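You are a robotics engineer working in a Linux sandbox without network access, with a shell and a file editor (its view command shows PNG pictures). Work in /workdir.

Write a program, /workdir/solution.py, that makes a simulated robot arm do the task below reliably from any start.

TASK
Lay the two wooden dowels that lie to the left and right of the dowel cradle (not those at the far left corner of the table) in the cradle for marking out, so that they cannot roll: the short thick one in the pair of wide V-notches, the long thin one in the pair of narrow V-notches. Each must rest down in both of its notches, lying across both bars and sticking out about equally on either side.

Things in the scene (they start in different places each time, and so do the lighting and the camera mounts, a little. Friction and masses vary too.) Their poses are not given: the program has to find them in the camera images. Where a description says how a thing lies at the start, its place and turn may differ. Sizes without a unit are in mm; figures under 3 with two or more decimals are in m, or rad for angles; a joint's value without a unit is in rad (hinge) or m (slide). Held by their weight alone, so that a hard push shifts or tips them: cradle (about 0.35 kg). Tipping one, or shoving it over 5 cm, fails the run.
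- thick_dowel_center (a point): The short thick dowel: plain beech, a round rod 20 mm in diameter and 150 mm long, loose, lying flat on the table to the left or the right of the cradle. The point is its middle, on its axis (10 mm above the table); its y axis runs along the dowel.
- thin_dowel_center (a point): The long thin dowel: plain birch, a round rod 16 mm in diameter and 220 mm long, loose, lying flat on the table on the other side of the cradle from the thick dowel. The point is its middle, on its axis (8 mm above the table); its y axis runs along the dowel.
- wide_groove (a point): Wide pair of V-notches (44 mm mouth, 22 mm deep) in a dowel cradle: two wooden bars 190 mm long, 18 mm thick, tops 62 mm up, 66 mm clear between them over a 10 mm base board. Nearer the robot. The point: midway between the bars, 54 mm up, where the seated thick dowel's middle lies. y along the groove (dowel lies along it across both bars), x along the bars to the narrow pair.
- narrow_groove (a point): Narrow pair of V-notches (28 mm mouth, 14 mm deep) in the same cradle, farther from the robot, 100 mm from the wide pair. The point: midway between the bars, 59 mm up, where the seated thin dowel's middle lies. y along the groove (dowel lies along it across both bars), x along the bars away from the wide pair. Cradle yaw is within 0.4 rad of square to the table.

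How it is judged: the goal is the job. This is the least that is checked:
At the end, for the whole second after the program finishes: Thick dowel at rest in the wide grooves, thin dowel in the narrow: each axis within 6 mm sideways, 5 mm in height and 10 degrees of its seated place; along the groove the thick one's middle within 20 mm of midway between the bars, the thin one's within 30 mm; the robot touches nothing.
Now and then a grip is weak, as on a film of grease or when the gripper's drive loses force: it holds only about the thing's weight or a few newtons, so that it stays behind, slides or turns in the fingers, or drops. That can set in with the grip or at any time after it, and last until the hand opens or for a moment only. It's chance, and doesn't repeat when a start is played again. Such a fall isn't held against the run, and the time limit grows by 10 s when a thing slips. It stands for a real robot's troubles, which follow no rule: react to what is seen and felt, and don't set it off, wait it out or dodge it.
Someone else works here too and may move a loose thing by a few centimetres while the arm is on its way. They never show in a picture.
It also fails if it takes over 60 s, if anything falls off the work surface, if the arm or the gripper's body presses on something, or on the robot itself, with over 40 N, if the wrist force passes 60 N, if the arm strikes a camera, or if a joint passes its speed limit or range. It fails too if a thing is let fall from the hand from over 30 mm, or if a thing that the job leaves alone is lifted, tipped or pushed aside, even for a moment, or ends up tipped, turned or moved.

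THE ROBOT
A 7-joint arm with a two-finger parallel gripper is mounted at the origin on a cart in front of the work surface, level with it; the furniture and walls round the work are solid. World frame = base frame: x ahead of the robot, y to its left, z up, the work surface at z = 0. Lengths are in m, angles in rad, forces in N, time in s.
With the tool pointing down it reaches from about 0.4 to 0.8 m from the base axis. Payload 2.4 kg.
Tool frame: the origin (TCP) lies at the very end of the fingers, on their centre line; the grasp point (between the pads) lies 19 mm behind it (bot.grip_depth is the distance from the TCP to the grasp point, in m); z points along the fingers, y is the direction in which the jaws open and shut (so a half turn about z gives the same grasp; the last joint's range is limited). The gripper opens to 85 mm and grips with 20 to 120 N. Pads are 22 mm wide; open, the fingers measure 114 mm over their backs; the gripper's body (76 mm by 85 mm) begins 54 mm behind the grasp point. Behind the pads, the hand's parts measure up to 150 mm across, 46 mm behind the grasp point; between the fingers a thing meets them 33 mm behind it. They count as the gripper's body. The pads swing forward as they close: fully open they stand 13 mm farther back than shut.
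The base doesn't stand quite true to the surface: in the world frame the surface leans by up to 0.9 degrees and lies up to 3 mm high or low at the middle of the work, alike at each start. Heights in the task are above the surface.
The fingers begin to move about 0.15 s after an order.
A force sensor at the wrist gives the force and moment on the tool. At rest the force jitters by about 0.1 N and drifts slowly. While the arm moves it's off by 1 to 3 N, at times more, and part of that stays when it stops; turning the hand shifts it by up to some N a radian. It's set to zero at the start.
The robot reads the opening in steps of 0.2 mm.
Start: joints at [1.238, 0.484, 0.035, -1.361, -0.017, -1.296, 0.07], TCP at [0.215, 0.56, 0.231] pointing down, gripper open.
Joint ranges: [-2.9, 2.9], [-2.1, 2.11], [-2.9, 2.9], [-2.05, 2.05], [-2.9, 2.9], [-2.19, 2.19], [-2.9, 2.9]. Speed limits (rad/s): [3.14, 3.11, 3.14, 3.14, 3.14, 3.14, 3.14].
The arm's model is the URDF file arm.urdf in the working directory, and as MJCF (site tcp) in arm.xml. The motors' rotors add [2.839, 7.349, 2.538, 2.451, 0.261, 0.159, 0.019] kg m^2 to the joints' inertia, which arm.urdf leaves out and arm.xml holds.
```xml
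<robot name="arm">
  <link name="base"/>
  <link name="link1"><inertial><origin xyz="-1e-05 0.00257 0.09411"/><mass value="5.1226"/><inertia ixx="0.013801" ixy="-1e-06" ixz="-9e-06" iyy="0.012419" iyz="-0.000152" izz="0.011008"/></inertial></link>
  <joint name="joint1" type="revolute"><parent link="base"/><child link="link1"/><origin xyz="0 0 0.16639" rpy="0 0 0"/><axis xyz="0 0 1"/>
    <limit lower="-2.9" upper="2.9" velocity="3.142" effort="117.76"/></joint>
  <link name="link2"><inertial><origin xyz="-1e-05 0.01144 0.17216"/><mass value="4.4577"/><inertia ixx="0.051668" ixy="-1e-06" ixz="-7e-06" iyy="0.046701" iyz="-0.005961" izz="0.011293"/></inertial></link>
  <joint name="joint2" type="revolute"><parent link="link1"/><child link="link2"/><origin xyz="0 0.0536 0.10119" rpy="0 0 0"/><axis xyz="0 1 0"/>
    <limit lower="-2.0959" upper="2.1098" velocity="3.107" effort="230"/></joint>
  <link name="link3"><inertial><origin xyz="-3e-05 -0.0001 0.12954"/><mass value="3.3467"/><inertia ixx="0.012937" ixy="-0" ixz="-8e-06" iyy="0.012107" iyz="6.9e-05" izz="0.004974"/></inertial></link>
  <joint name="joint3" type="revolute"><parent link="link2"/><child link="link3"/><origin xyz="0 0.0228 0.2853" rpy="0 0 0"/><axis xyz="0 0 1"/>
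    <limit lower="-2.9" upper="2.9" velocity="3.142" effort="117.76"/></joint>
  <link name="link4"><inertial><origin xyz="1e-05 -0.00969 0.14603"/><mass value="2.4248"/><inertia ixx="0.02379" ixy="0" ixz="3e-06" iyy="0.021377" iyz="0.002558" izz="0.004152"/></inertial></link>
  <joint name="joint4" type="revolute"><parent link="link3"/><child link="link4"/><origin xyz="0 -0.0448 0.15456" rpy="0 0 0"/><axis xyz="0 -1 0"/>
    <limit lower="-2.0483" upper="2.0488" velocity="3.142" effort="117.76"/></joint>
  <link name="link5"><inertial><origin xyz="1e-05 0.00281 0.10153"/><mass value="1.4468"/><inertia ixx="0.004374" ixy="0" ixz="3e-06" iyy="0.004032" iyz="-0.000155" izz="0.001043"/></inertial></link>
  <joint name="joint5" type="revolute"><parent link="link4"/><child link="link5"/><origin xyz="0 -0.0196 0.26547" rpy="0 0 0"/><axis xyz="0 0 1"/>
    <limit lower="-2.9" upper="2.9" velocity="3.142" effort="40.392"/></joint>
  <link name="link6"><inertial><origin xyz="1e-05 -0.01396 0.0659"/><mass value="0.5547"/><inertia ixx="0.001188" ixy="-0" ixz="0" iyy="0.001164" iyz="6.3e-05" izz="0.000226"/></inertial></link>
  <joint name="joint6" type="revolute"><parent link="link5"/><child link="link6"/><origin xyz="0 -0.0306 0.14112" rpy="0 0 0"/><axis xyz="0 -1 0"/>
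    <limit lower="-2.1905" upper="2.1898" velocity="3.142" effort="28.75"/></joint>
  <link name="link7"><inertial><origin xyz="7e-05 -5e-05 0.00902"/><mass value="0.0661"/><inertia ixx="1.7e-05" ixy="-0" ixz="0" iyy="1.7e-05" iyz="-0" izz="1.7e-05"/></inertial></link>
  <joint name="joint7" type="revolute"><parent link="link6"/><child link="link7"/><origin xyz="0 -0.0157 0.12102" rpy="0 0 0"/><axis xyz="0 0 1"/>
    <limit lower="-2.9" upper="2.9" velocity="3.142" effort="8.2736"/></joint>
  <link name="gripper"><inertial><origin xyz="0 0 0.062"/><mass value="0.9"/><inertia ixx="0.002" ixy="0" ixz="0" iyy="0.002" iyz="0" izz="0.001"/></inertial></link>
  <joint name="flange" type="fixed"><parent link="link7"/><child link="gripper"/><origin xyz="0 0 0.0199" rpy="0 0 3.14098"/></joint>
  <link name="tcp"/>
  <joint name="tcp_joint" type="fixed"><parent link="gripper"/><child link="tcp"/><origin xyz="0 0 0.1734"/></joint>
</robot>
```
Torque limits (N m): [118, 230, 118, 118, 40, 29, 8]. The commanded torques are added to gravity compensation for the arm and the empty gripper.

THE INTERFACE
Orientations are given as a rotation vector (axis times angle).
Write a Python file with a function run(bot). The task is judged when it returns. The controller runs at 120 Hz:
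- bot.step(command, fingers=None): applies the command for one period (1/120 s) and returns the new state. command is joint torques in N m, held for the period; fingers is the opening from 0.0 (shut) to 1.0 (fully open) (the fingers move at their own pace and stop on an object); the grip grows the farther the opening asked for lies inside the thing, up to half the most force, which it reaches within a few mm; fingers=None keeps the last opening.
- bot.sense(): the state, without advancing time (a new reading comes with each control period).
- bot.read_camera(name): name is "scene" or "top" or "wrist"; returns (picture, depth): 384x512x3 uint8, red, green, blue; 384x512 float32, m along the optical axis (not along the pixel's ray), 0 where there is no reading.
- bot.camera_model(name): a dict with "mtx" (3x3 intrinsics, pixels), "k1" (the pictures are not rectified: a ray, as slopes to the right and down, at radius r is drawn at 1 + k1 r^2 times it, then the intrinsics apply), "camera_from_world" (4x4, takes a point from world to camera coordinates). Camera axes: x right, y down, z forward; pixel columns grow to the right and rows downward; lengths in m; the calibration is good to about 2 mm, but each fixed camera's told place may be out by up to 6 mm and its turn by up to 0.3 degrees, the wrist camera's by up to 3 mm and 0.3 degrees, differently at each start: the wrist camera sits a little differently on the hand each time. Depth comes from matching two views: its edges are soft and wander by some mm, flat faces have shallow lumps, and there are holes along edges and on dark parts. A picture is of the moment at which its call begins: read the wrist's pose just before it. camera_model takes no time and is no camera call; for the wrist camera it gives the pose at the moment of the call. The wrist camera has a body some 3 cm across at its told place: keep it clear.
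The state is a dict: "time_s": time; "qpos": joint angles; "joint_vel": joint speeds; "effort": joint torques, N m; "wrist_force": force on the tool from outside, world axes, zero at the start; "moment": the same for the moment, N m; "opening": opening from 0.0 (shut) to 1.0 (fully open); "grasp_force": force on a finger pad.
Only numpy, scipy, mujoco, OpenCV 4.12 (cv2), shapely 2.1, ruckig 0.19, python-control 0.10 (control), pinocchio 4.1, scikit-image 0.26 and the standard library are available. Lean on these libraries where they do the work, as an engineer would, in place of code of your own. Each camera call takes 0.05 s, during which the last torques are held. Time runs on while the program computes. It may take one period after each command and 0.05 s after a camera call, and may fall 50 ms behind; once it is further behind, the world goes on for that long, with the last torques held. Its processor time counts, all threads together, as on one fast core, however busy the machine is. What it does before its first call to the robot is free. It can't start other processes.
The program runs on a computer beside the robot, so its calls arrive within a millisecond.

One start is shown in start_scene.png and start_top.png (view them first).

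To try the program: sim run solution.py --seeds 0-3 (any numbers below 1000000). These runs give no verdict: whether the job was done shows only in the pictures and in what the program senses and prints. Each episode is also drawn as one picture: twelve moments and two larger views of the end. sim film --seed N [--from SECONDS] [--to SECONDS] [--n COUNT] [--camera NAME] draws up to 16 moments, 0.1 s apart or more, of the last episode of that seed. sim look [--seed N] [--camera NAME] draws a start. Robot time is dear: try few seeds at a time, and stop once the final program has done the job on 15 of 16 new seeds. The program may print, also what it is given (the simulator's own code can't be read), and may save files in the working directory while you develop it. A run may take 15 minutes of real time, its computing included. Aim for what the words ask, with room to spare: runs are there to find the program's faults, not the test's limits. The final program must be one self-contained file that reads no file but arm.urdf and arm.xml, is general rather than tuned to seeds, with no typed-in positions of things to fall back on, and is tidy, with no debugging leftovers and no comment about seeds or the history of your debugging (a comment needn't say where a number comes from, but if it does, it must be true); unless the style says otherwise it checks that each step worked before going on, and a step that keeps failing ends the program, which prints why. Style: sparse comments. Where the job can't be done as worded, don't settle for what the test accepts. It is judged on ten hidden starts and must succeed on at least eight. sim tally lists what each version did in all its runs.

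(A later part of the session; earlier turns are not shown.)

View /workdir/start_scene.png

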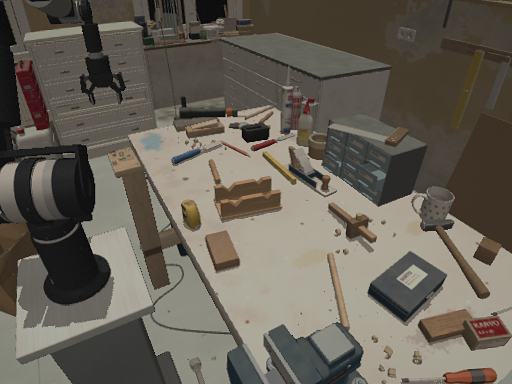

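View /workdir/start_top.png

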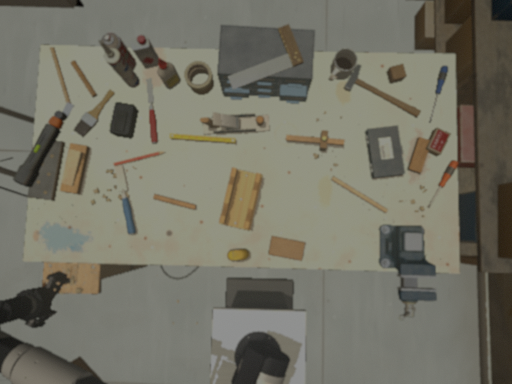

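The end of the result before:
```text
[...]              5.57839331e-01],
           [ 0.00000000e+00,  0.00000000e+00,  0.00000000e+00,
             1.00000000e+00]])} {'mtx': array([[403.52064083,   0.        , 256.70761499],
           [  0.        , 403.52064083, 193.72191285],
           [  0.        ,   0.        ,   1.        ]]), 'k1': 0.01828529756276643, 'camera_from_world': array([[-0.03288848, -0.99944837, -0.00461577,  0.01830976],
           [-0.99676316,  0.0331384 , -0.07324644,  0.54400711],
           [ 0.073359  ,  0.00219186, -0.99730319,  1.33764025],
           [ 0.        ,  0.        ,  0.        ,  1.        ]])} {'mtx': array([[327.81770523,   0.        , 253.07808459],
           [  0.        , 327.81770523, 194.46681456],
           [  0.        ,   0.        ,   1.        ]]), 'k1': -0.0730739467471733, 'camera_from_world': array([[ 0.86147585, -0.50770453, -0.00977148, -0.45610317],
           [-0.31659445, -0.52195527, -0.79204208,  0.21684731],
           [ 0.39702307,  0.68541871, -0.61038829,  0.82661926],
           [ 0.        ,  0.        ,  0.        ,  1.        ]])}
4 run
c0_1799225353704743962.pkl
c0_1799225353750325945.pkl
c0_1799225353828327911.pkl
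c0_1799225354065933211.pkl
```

```bash
cd /workdir; cat > v0.py <<'E'
import numpy as np, pickle, glob, cv2, mujoco
np.set_printoptions(precision=4,suppress=True)
def cloud(m,d):
    K=m['mtx'];u,v=np.meshgrid(np.arange(512),np.arange(384))
    xd=(u-K[0,2])/K[0,0];yd=(v-K[1,2])/K[1,1];x,y=xd,yd
    for _ in range(8):
        f=1+m['k1']*(x*x+y*y);x,y=xd/f,yd/f
    P=np.stack([x*d,y*d,d],-1);T=np.linalg.inv(m['camera_from_world'])
    return P@T[:3,:3].T+T[:3,3]
def hm(m,d,lo=-0.01,hi=0.07):
    P=cloud(m,d);h=cv2.applyColorMap((np.clip((P[...,2]-lo)/(hi-lo),0,1)*255).astype('u1'),cv2.COLORMAP_TURBO);h[d==0]=0
    return h
if __name__=='__main__':
    fs=sorted(glob.glob('data/c0*'))
    o=pickle.load(open(fs[0],'rb'))
    rows=[]
    for n in('top','scene','wrist'):
        m,im,d=o[n];rows.append(np.hstack([im[...,::-1],hm(m,d)]))
    cv2.imwrite('m.png',cv2.resize(np.vstack(rows),None,fx=1.5,fy=1.5))
    M=mujoco.MjModel.from_xml_path('arm.xml');D=mujoco.MjData(M);D.qpos[:]=o['s']['qpos'];mujoco.mj_forward(M,D)
    T=np.eye(4);T[:3,:3]=D.site_xmat[0].reshape(3,3);T[:3,3]=D.site_xpos[0];print(T)
    print(np.linalg.inv(T)@np.linalg.inv(o['wrist'][0]['camera_from_world']))
    for n in('top','scene'):print(np.linalg.inv(o[n][0]['camera_from_world'])[:3,3])
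    print(D.qfrc_bias)
E
python3 v0.py
```

View /workdir/m.png

```text
[[ 0.3585  0.9335 -0.0007  0.215 ]
 [ 0.9335 -0.3585 -0.0019  0.5597]
 [-0.002  -0.     -1.      0.2303]
 [ 0.      0.      0.      1.    ]]
[[ 0.001  -0.9543 -0.2989  0.0761]
 [ 1.      0.0009  0.0004  0.01  ]
 [-0.0001 -0.2989  0.9543 -0.1416]
 [ 0.      0.      0.      1.    ]]
[ 0.4443 -0.0091  1.4011]
[ 0.1268 -0.6956  0.6603]
[  0.     -35.0242  -1.5414  14.1853  -0.6168  -0.0046   0.    ]
```

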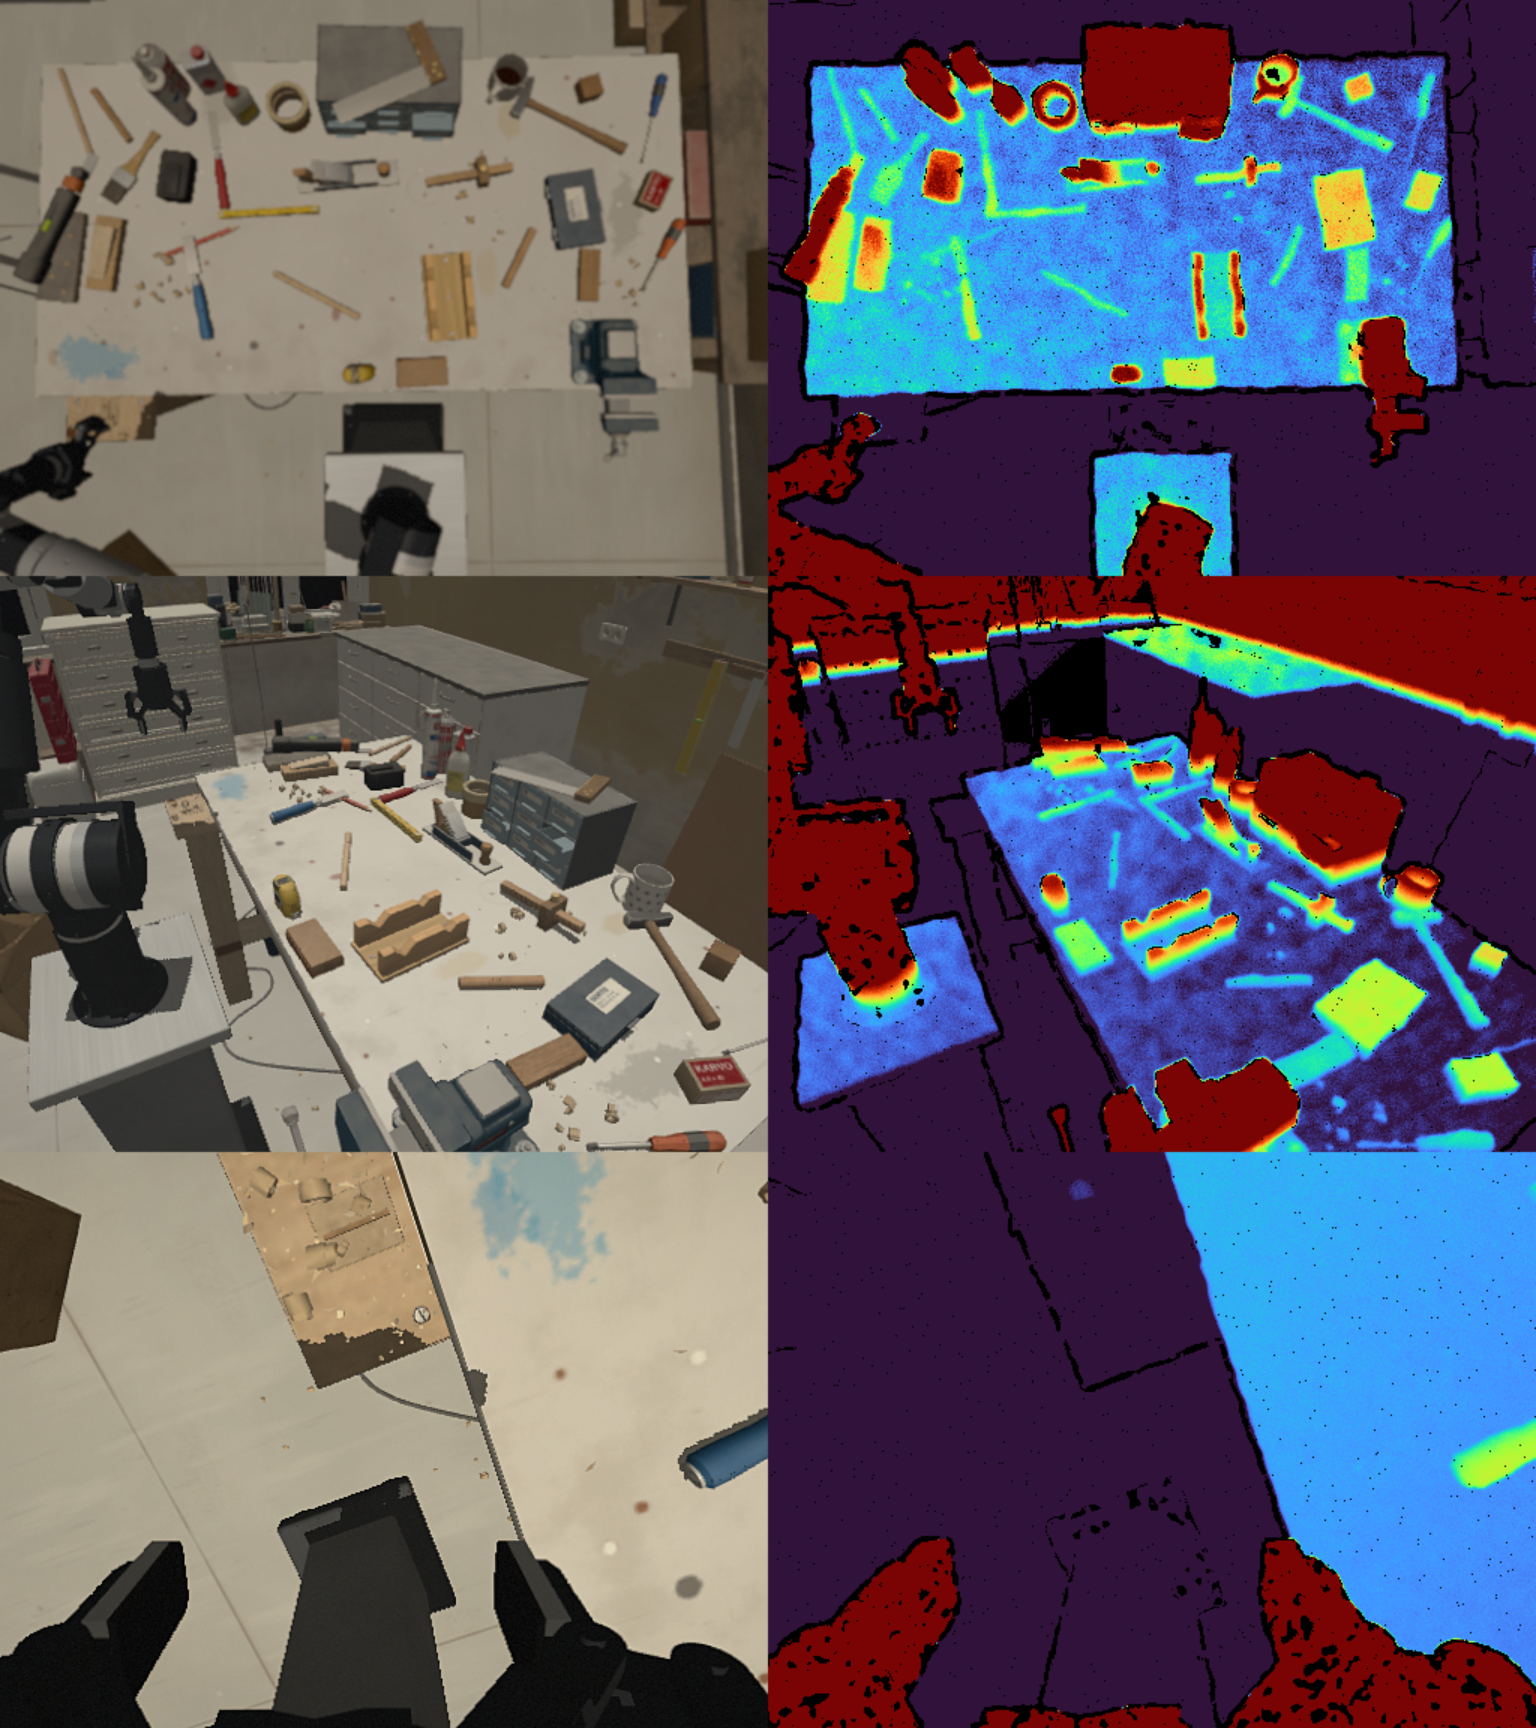

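```bash
cd /workdir; cat > v1.py <<'E'
from v0 import *
rows=[]
for f in sorted(glob.glob('data/c0*')):
    o=pickle.load(open(f,'rb'));m,im,d=o['top'];P=cloud(m,d)
    k=(d>0)&(abs(P[...,2])<0.02)&(P[...,0]>0.34)&(P[...,0]<0.8)&(abs(P[...,1])<0.5)
    Q=P[k];w=np.ones(len(Q),bool)
    for t in(.006,.004,.003,.003):
        A=np.c_[Q[:,:2]-[.55,0],np.ones(len(Q))];c=np.linalg.lstsq(A[w],Q[w,2],rcond=None)[0];r=Q[:,2]-A@c;w=abs(r)<t
    print(c,r[w].std())
    h=P[...,2]-(P[...,0]-.55)*c[0]-P[...,1]*c[1]-c[2]
    tab=np.median(im[k][w],0);print(tab)
    L=np.log((im+1.)/tab)
    H=cv2.applyColorMap((np.clip((h+.004)/.03,0,1)*255).astype('u1'),cv2.COLORMAP_TURBO)
    a=cv2.applyColorMap((np.clip((L[...,0]-L[...,2])/1.,0,1)*255).astype('u1'),cv2.COLORMAP_TURBO)
    b=cv2.applyColorMap((np.clip((L[...,0]-L[...,1])/.5+.1,0,1)*255).astype('u1'),cv2.COLORMAP_TURBO)
    rows.append(np.hstack([x[100:270,100:420] for x in(H,a,b)]))
cv2.imwrite('m.png',cv2.resize(np.vstack(rows),None,fx=2,fy=2,interpolation=0))
E
python3 v1.py
```

View /workdir/m.png

```text
[-0.0098  0.0056  0.0051] 0.0016486350461788033
[157. 147. 131.]
[-0.0064  0.0124  0.0043] 0.0016556180055660166
[162. 150. 129.]
[-0.0086  0.0135 -0.0025] 0.0016512942490736428
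[158. 144. 118.]
[-0.0113  0.0104 -0.0005] 0.0016424544696983674
[154. 156. 156.]
```

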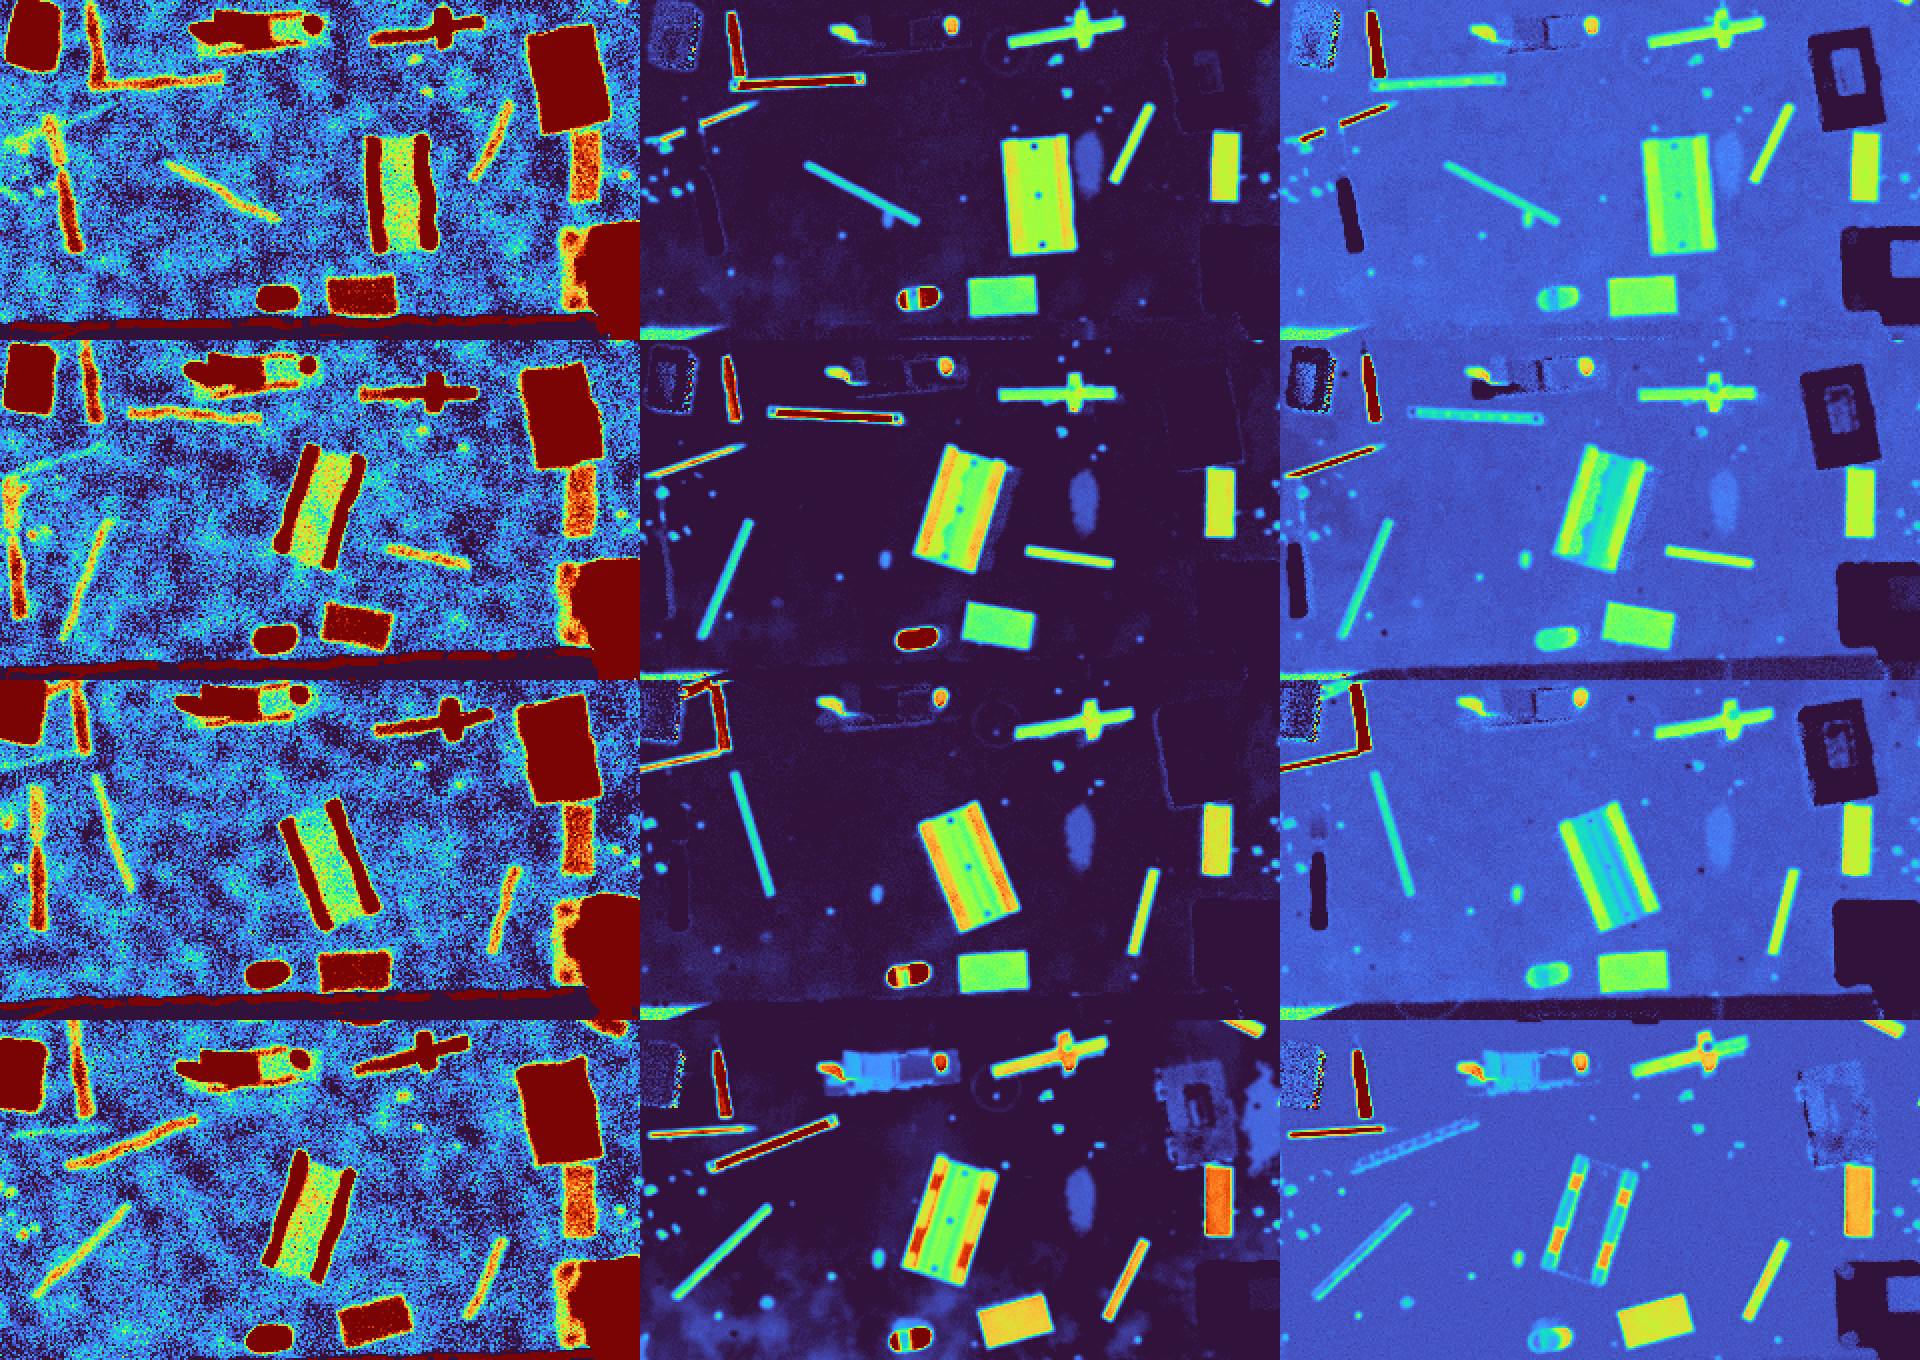

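```bash
cd /workdir; cat > part_arm.py <<'E'
import cv2
import mujoco
import numpy as np
from ruckig import InputParameter, Ruckig, Synchronization, Trajectory
from scipy.spatial.transform import Rotation

DT = 1 / 120
def wrap(a, period=2 * np.pi):
    return (a + period / 2) % period - period / 2

def tool_rotation(yaw, pitch=0.0):
    return Rotation.from_euler("ZYX", [yaw, -pitch, np.pi]).as_matrix()

class Arm:
    OMEGA = 28.0
    def __init__(self, bot):
        self.bot = bot
        self.model = mujoco.MjModel.from_xml_path("arm.xml")
        self.model.opt.gravity[:] = 0
        self.data = mujoco.MjData(self.model)
        self.state = bot.sense()
        self.q = self.state["qpos"].copy()
        self.qd = np.zeros(7)
        self.bias = np.zeros(7)
        self.fingers = 1.0
        p, R = self.tcp()
        self.pose = np.r_[p, np.arctan2(R[1, 0], R[0, 0]), 0.0]
        self.log=[]
    def fk(self, q):
        self.data.qpos[:] = q
        mujoco.mj_kinematics(self.model, self.data)
        return self.data.site_xpos[0].copy(), self.data.site_xmat[0].reshape(3, 3).copy()
    def tcp(self):
        return self.fk(self.state["qpos"])
    def ik(self, p, R, q):
        J = np.zeros((6, 7)); q=q.copy()
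        for _ in range(3):
            p0, R0 = self.fk(q)
            mujoco.mj_comPos(self.model, self.data)
            mujoco.mj_jacSite(self.model, self.data, J[:3], J[3:], 0)
            E = R @ R0.T
            e = np.r_[p - p0, (E[2, 1] - E[1, 2]) / 2, (E[0, 2] - E[2, 0]) / 2, (E[1, 0] - E[0, 1]) / 2]
            k=[0,1,3,4,5,6]
            A=J[:,k]
            q[k] += np.linalg.solve(A.T @ A + 1e-6 * np.eye(6), A.T @ e)
        return q
    def servo(self, q):
        qd = (q - self.q) / DT
        qdd = (qd - self.qd) / DT
        s = self.state
        e = self.q - s["qpos"]; ed = (qd+self.qd)/2 - s["joint_vel"]
        self.data.qpos[:] = s["qpos"]; self.data.qvel[:] = qd
        mujoco.mj_forward(self.model, self.data)
        M=np.zeros((7,7)); mujoco.mj_fullM(self.model, M, self.data.qM) if hasattr(self.data,'qM') else None
        w=self.OMEGA
        self.bias += M@(w**3*0.15*e)*DT
        ff=M@qdd+self.data.qfrc_bias
        tau = ff+M @ (w * w * e + 1.8 * w * ed) + self.bias
        self.log.append(np.r_[s['time_s'],self.q,qd,s['qpos'],s['joint_vel'],tau,ff,s['wrist_force'],s['opening'],s['grasp_force']])
        self.q, self.qd = q, qd
        self.state = self.bot.step(tau, self.fingers)
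    def hold(self, t):
        for _ in range(round(t / DT)):
            self.servo(self.q)
    def move(self, pose, speed=0.5):
        inp = InputParameter(5)
        inp.current_position, inp.target_position = list(self.pose), list(pose)
        inp.max_velocity = [speed] * 3 + [1.8, 1.0]
        inp.max_acceleration = [1.5] * 3 + [5, 3]
        inp.max_jerk = [10] * 3 + [40, 25]
        inp.synchronization = Synchronization.Phase
        traj = Trajectory(5)
        Ruckig(5).calculate(inp, traj)
        for t in np.arange(DT, traj.duration + DT, DT):
            self.pose = np.array(traj.at_time(min(t, traj.duration))[0])
            self.servo(self.ik(self.pose[:3], tool_rotation(*self.pose[3:]), self.q))
E
cat > cap_body.py <<'E'

import pickle,time
def cloud(m,d):
    K=m['mtx'];u,v=np.meshgrid(np.arange(512),np.arange(384))
    xd=(u-K[0,2])/K[0,0];yd=(v-K[1,2])/K[1,1];x,y=xd,yd
    for _ in range(3):
        f=1+m['k1']*(x*x+y*y);x,y=xd/f,yd/f
    P=np.stack([x*d,y*d,d],-1);T=np.linalg.inv(m['camera_from_world'])
    return P@T[:3,:3].T+T[:3,3]
def coarse(m,im,d):
    P=cloud(m,d)
    k=(d>0)&(abs(P[...,2])<0.02)&(P[...,0]>0.34)&(P[...,0]<0.8)&(abs(P[...,1])<0.5)
    tab=np.median(im[k],0);L=np.log((im+1.)/tab);c=L[...,0]-L[...,2]
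    n,lab=cv2.connectedComponents(((c>.17)&(d>0)&(P[...,0]>.33)&(P[...,0]<.72)&(abs(P[...,1])<.48)).astype('u1'))
    out={}
    for i in range(1,n):
        q=P[lab==i]
        if len(q)<100: continue
        ce=q.mean(0);w,V=np.linalg.eigh(np.cov(q[:,:2].T));W,Ln=np.sqrt(12*w);a=wrap(np.arctan2(V[1,1],V[0,1]),np.pi)
        cc=np.median(c[lab==i])
        if W>.09 and Ln>.17: out['c']=(ce,a)
        elif W<.035 and cc<.8 and .13<Ln<.17 and ce[0]<.65: out['thick']=(ce,a)
        elif W<.03 and cc<.5 and .2<Ln<.24: out['thin']=(ce,a)
    return out
def run(bot):
    a=Arm(bot);views=[]
    def snap(tag,n='wrist'):
        a.hold(.15);m=bot.camera_model(n);T=a.tcp();s=a.state
        views.append((tag,n,m,*bot.read_camera(n),T,s));a.state=bot.sense()
        print(tag,np.round(s['time_s'],2),np.round((T[0]-a.pose[:3])*1e3,2),np.round(s['wrist_force'],1),s['opening'],s['grasp_force'])
    snap('top','top');o=coarse(*views[0][2:5]);print(o);a.state=bot.sense()
    c,cy=o['c']
    try:
        for nm,off in(('thick',-.05),('thin',.05)):
            p,y=o[nm];az=np.arctan2(p[1],p[0]);y=az+wrap(y-az,np.pi)
            a.move([p[0],p[1],.2,y,0]);snap(nm+'hi')
            a.fingers=.6
            a.move([p[0],p[1],.1,y,0]);snap(nm+'mid')
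            a.move([p[0],p[1],.045,y,0]);snap(nm+'lo')
            a.move([p[0],p[1],.2,y,0]);g=cy+np.pi/2*(1 if nm=='thick' else -1)
            a.move([c[0],c[1],.2,g,0]);snap('chi')
            a.move([c[0]+off*np.cos(cy),c[1]+off*np.sin(cy),.11,g,0]);snap('clo')
            a.move([c[0],c[1],.2,g,0])
    finally:
        pickle.dump((views,np.array(a.log)),open('data/c1_%d.pkl'%time.time_ns(),'wb'))
E
cat part_arm.py cap_body.py > cap1.py; python3 -c "
import mujoco;print(mujoco.__version__, mujoco.mj_fullM.__doc__)
import cap1,pickle,glob
for f in sorted(glob.glob('data/c0*')): print(cap1.coarse(*pickle.load(open(f,'rb'))['top']))
"
```

```text
3.10.0 mj_fullM(m: mujoco._structs.MjModel, d: mujoco._structs.MjData, dst: typing.Annotated[numpy.typing.NDArray[numpy.float64], "[m, n]", "flags.writeable", "flags.c_contiguous"]) -> None

Convert sparse inertia matrix into full (i.e. dense) matrix.

{'thick': (array([ 0.59158486, -0.29548608,  0.01827894]), np.float64(-0.46917803968947336)), 'c': (array([ 0.50490706, -0.13421252,  0.03071587]), np.float64(0.06323943829361722)), 'thin': (array([0.51014448, 0.16398988, 0.01856286]), np.float64(1.0627832311318133))}
{'c': (array([ 0.55553526, -0.00076189,  0.02918433]), np.float64(-0.3355424667119502)), 'thin': (array([0.44892449, 0.40527238, 0.02195893]), np.float64(-0.4031580672658581)), 'thick': (array([ 0.46898835, -0.18539569,  0.01623473]), np.float64(1.3859476609931463))}
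{'thin': (array([0.57162456, 0.34603949, 0.01292624]), np.float64(0.2835192482373978)), 'c': (array([ 0.50732651, -0.01923909,  0.02236937]), np.float64(0.35188355361092727)), 'thick': (array([ 0.4263176 , -0.31284476,  0.0090335 ]), np.float64(-0.27708569277377393))}
{'c': (array([0.52281781, 0.00875431, 0.02455242]), np.float64(-0.33362216941110656)), 'thin': (array([0.4827801 , 0.39361922, 0.01607608]), np.float64(-0.8209975144484796)), 'thick': (array([ 0.41470955, -0.28352014,  0.01059172]), np.float64(-0.5079656036746947))}
```

```bash
cd /workdir; sed -i 's/mujoco.mj_fullM(self.model, M, self.data.qM) if.*/mujoco.mj_fullM(self.model, self.data, M)/' part_arm.py; cat part_arm.py cap_body.py > cap1.py; sim run cap1.py --seeds 4
```

```text
seed 4: ran (16.82 s)
  peaks (forces smoothed over 0.04 s; joint_speed as a share of its limit): {'wrist_N': 9.33, 'joint_speed': 0.77}
  printed:
    top 0.15 [-0. -0. -0.] [ 0.1 -0.   0.1] 1.0009484777517563 0.0
    {'c': (array([0.52346668, 0.00844008, 0.02436193]), np.float64(-0.343382301752718)), 'thin': (array([0.48292404, 0.39325406, 0.01671311]), np.float64(-0.8179789582984149)), 'thick': (array([ 0.41420936, -0.28320715,  0.01040926]), np.float64(-0.5052065739012779))}
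    thickhi 2.52 [-0.18  0.08 -0.3 ] [1.5 6.3 0.1] 1.0009484777517563 0.0
    thickmid 3.42 [ 0.1   0.05 -0.08] [1.7 6.3 0. ] 0.5995901639344262 0.0
    thicklo 4.18 [ 0.03 -0.04 -0.06] [1.5 6.2 0.2] 0.5995901639344262 0.0
    chi 6.65 [-0.04  0.51 -0.06] [ 0.1 -0.1  0.1] 0.5995901639344262 0.0
    clo 7.52 [ 0.03  0.03 -0.06] [-0.1 -0.1 -0.1] 0.5995901639344262 0.0
    thinhi 10.01 [-0.09  0.13  0.01] [3.1 6.5 0.1] 0.5995901639344262 0.0
    thinmid 10.9 [-0.02  0.09 -0.07] [ 2.6  6.6 -0.1] 0.5995901639344262 0.0
    thinlo 11.67 [ 0.08  0.04 -0.04] [ 3.   6.8 -0.1] 0.5995901639344262 0.0
    chi 13.94 [ 0.4  -0.1  -0.07] [ 7.   4.8 -0. ] 0.5995901639344262 0.0
    clo 14.81 [ 0.08  0.04 -0.06] [6.8 4.8 0.2] 0.5995901639344262 0.0
seed 4 drawn, picture: /workdir/pics/film_5_4.png
1 run
```

```bash
cd /workdir; cat > v2.py <<'E'
from v0 import *
import sys
V,log=pickle.load(open(sorted(glob.glob('data/c1*'))[-1],'rb'))
rows=[]
for tag,n,m,im,d,T,s in V:
    if tag in('thickmid','thicklo','thinhi','thinmid') or tag[0]=='c' and len(rows)<4:
        L=np.log(im+1.);c=L[...,0]-L[...,2];c-=np.median(c)
        rows.append(np.hstack([im[...,::-1],hm(m,d,-.005,.07 if tag[0]=='c' else .03),cv2.applyColorMap((np.clip(c+.1,0,1)*255).astype('u1'),cv2.COLORMAP_TURBO)]))
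cv2.imwrite('m.png',np.vstack(rows))
t=log[:,0];qr,qdr,q,qd,tau,ff=[log[:,1+7*i:8+7*i] for i in range(6)]
print('maxerr',abs(qr-q).max(0)); print(np.unique(np.round(np.diff(t),3),return_counts=True))
for j in range(7):
    A=np.c_[np.tanh(qd[:,j]/.02),qd[:,j],ff[:,j],np.ones(len(t))];c=np.linalg.lstsq(A,tau[:,j],rcond=None)[0];print(j,c,(tau[:,j]-A@c).std())
print(np.c_[t,log[:,43:46]][380:500:4])
E
python3 v2.py
```

View /workdir/m.png

```text
maxerr [0.0013 0.0019 0.001  0.0553 0.0063 0.0238 0.0178]
(array([0.008, 0.058]), array([1785,   11]))
0 [2.5199 1.8079 1.0024 0.064 ] 1.3214357574923785
1 [5.0526 0.7903 1.0674 0.4512] 2.559568549429781
2 [ -19.2366 1191.5452    1.4671   -0.1418] 1.7412522669763755
3 [ 3.3396 -1.0134 -0.0188 -5.7534] 30.51721982449842
4 [  1.5613 -16.8604   1.7993  -0.0651] 0.4747235010331992
5 [0.5011 0.1533 1.1304 0.0075] 0.2239597167020252
6 [0.1512 0.1575 1.0847 0.0008] 0.06438090990057709
[[ 3.2667  1.8484  6.161  -0.0369]
 [ 3.3     1.8745  6.2276  0.2763]
 [ 3.3333  1.8849  6.2645  0.1097]
 [ 3.3667  2.0057  6.4003  0.0773]
 [ 3.4     1.8896  6.2836 -0.1415]
 [ 3.4833  1.8904  6.3737  0.0465]
 [ 3.5167  1.6444  6.2665  0.6927]
 [ 3.55    1.7742  6.2566  0.8353]
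 [ 3.5833  2.0763  6.7078  1.6156]
 [ 3.6167  1.9506  7.0527  1.248 ]
 [ 3.65    1.1177  6.7965 -0.5094]
 [ 3.6833  1.3835  6.11    0.5902]
 [ 3.7167  2.444   6.4182  1.3404]
 [ 3.75    1.9154  6.1193  0.4294]
 [ 3.7833  1.6028  6.5086 -0.209 ]
 [ 3.8167  1.4431  6.4402 -0.3202]
 [ 3.85    1.2425  6.0711 -0.4879]
 [ 3.8833  0.9517  6.2904 -2.0397]
 [ 3.9167  1.058   6.3299 -1.4939]
 [ 3.95    1.3403  6.2162 -0.918 ]
 [ 3.9833  1.5657  5.9686 -0.3088]
 [ 4.0167  1.6977  6.2979 -0.125 ]
 [ 4.05    1.7359  6.0728 -0.0608]
 [ 4.0833  1.6327  6.1613 -0.1586]
 [ 4.1167  1.5796  6.2871 -0.1923]
 [ 4.15    1.636   6.1491  0.0424]
 [ 4.2333  1.699   6.2487  0.0817]
 [ 4.2667  1.719   6.247  -0.023 ]
 [ 4.3     1.5475  6.2993 -1.13  ]
 [ 4.3333  1.8967  6.465  -1.4618]]
```

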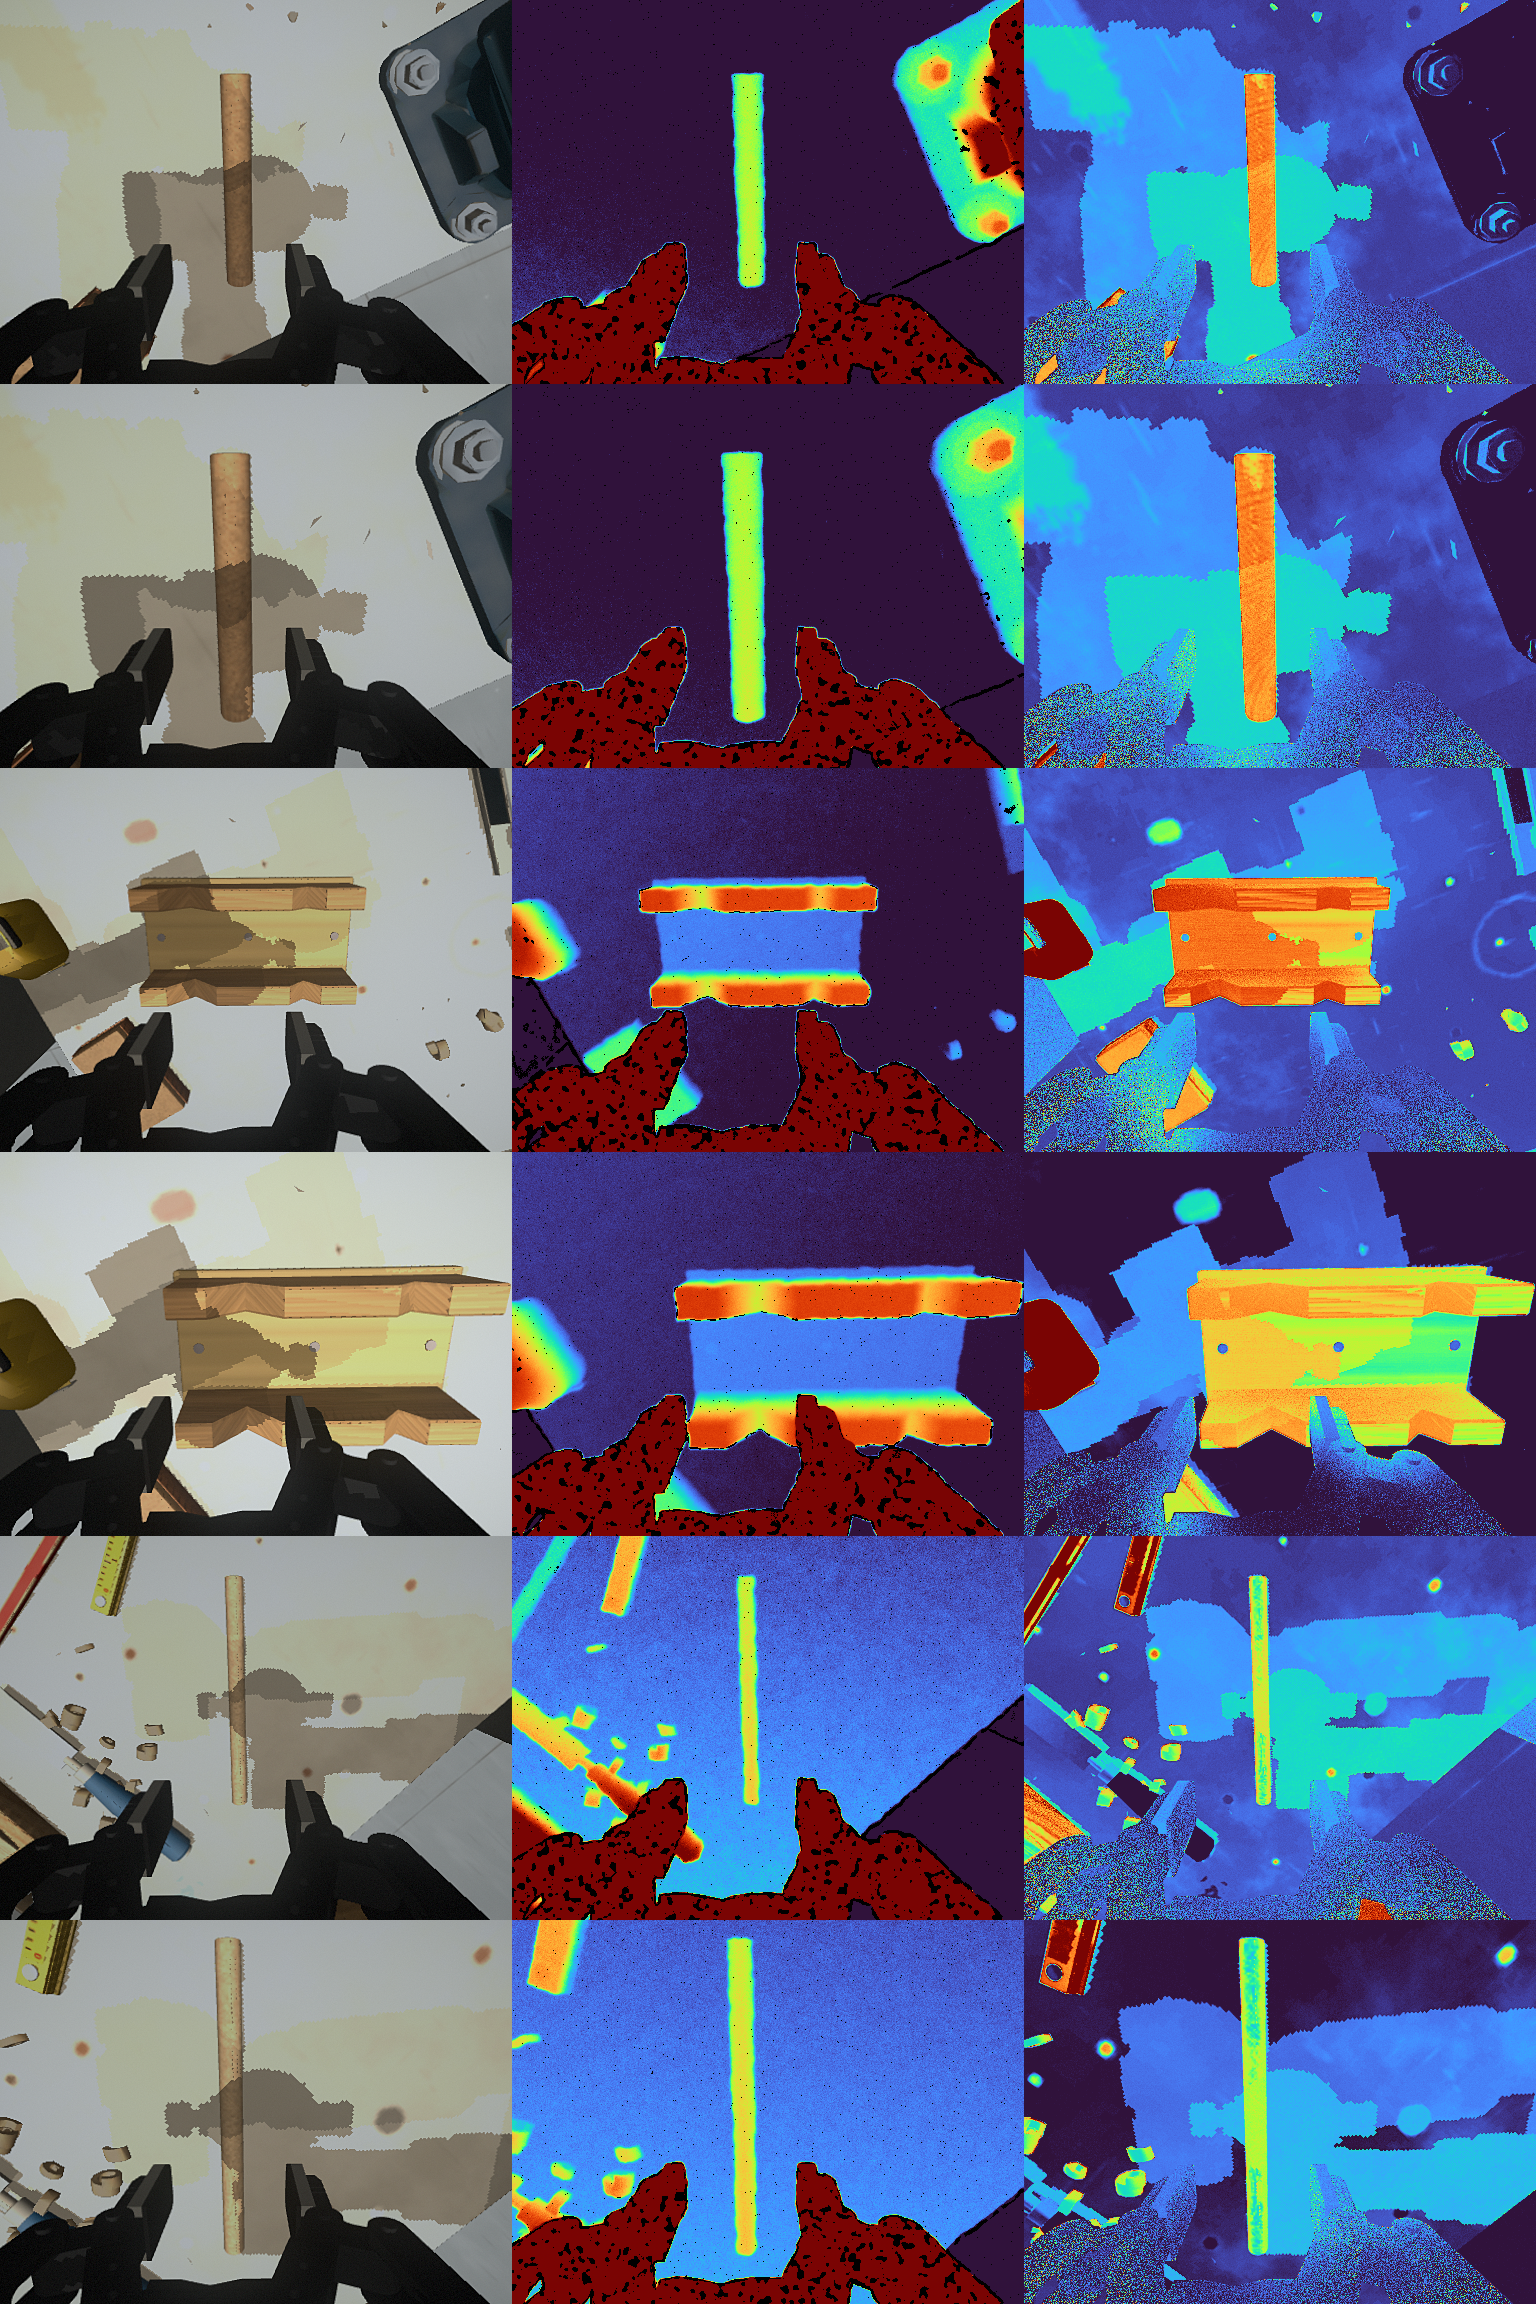

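```bash
cd /workdir; cat > v3.py <<'E'
from v0 import *
from scipy.optimize import least_squares
V,log=pickle.load(open(sorted(glob.glob('data/c1*'))[-1],'rb'))
t=log[:,0];qr,qdr,q,qd,tau,ff=[log[:,1+7*i:8+7*i] for i in range(6)]
print(qr.min(0),q.min(0),qr.max(0),abs(qd).max(0),sep='\n');i=abs(qr-q)[:,3].argmax();print(t[i],qr[i])
print(t[qr[:,3]<-2.04])
ok=t>3
j=3;A=np.c_[np.tanh(qd[:,j]/.02),qd[:,j],ff[:,j],np.ones(len(t))];ok=abs(tau[:,3]-ff[:,3])<10;print(np.linalg.lstsq(A[ok],tau[ok,j],rcond=None)[0])
pics=[]
for tag,n,m,im,d,T,s in V:
    P=cloud(m,d);k=(d>0)&(abs(P[...,2])<0.02)&(P[...,0]>.33)
    Q=P[k];w=np.ones(len(Q),bool)
    for th in(.006,.003,.002,.0015,.0015):
        A=np.c_[Q[:,:2]-[.55,0],np.ones(len(Q))];c=np.linalg.lstsq(A[w],Q[w,2],rcond=None)[0];r=Q[:,2]-A@c;w=abs(r)<th
    print(tag,c,r[w].std().round(5),'z under tcp',np.round(c@[T[0][0]-.55,T[0][1],1],4))
    P[...,2]-=(P[...,0]-.55)*c[0]+P[...,1]*c[1]+c[2]
    if tag[0]=='c':
        Q=P[(d>0)&(P[...,2]>.03)&(P[...,2]<.07)&(np.hypot(P[...,0]-.523,P[...,1]-.008)<.12)]
        top=Q[Q[:,2]>.055];ce,sz,an=cv2.minAreaRect((top[:,:2]*1000).astype('f4'));print('   ',ce,sz,an,np.median(top[:,2]))
        a=-.34;R=np.array([[np.cos(a),np.sin(a)],[-np.sin(a),np.cos(a)]]);u=(Q[:,:2]-np.array(ce)/1e3)@R.T
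        img=np.full((200,1000,3),255,'u1')
        for sg,col in((1,(255,0,0)),(-1,(0,0,255))):
            k=abs(u[:,1]-sg*.042)<.004
            img[((.07-Q[k,2])*4999).astype(int),np.clip(u[k,0]*5000+500,0,999).astype(int)]=col
        for x in(-.095,-.072,-.05,-.028,.036,.05,.064,.095): img[:,int(x*5000+500)]=128
        img[40]=128;pics.append(img)
    if tag=='thinlo':
        Q=(P[d>0]+0-T[0])@T[1]; Q=(cloud(m,d)[d>0]-T[0])@T[1];Q=Q[Q[:,2]<.01]
        img=np.full((600,1000,3),255,'u1')
        img[np.clip(Q[:,2]*4000+550,0,599).astype(int),np.clip(Q[:,1]*4000+350,0,999).astype(int)]=0
        img[np.clip(Q[:,2]*4000+550,0,599).astype(int),np.clip(Q[:,0]*4000+800,0,999).astype(int)]=(255,0,0)
        img[550]=128;img[:,350]=128;img[:,800]=128;pics.append(img)
cv2.imwrite('m.png',np.vstack(pics))
E
python3 v3.py
```

View /workdir/m.png

```text
[-0.5599 -0.0715  0.0354 -2.0988 -0.0287 -1.2965 -1.134 ]
[-0.5602 -0.0702  0.0344 -2.0488 -0.0287 -1.2965 -1.1393]
[ 1.2378  0.7181  0.0354 -1.3284  0.0028 -0.7715  2.0076]
[1.5226 0.8009 0.0128 1.1375 0.0872 0.9018 2.4027]
1.825 [-0.2832  0.0797  0.0354 -1.9666 -0.0032 -1.0954 -0.0474]
[1.1583 1.1667 1.175  1.1833 1.1917 1.2    1.2083 1.2167 1.225  1.2333
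 1.2417 1.25   1.2583 1.2667 1.275  1.2833 1.2917 1.3    1.3083 1.3167
 1.325  1.3333 1.3417 1.35   1.3583 1.3667 1.375  1.3833 1.3917 1.4
 1.4083 1.4167 1.425  1.4333 1.4417 1.45   1.4583 1.4667 1.475  1.4833
 1.4917 1.5    1.5083 1.5167 1.525  1.5333 1.5417 1.55   1.5583 1.5667
 1.575  1.5833 1.5917 1.6    1.6083 1.6167 1.625  1.6333 1.6417 1.65
 1.6583 1.6667 1.675  1.6833]
[ 2.8668  0.8337  1.0286 -0.0591]
top [-0.01    0.0109 -0.0005] 0.00086 z under tcp 0.009
thickhi [-0.0094  0.0126 -0.0043] 0.00067 z under tcp -0.0065
thickmid [-0.0093  0.0124 -0.004 ] 0.00063 z under tcp -0.0063
thicklo [-0.0091  0.0125 -0.0039] 0.00061 z under tcp -0.0061
chi [-0.01    0.0097 -0.0047] 0.00067 z under tcp -0.0043
    (528.54345703125, 5.065399169921875) (105.02694702148438, 194.37464904785156) 71.37705993652344 0.062118793666605845
clo [-0.01    0.0097 -0.0045] 0.00064 z under tcp -0.0035
    (520.453857421875, -13.429962158203125) (146.5460662841797, 206.76698303222656) 71.20542907714844 0.062110600229834285
thinhi [-0.0085  0.0127 -0.0054] 0.00067 z under tcp 0.0002
thinmid [-0.0086  0.0129 -0.0052] 0.00063 z under tcp 0.0005
thinlo [-0.0085  0.0128 -0.005 ] 0.0006 z under tcp 0.0006
chi [-0.0068  0.0119 -0.0046] 0.00067 z under tcp -0.0043
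    (533.88427734375, 13.236824035644531) (117.93221282958984, 194.09925842285156) 70.73411560058594 0.06204136432400738
clo [-0.0067  0.0119 -0.0044] 0.00063 z under tcp -0.0046
    (539.4884643554688, 36.00189971923828) (165.77297973632812, 196.6321258544922) 70.94390106201172 0.062107852200144274
```

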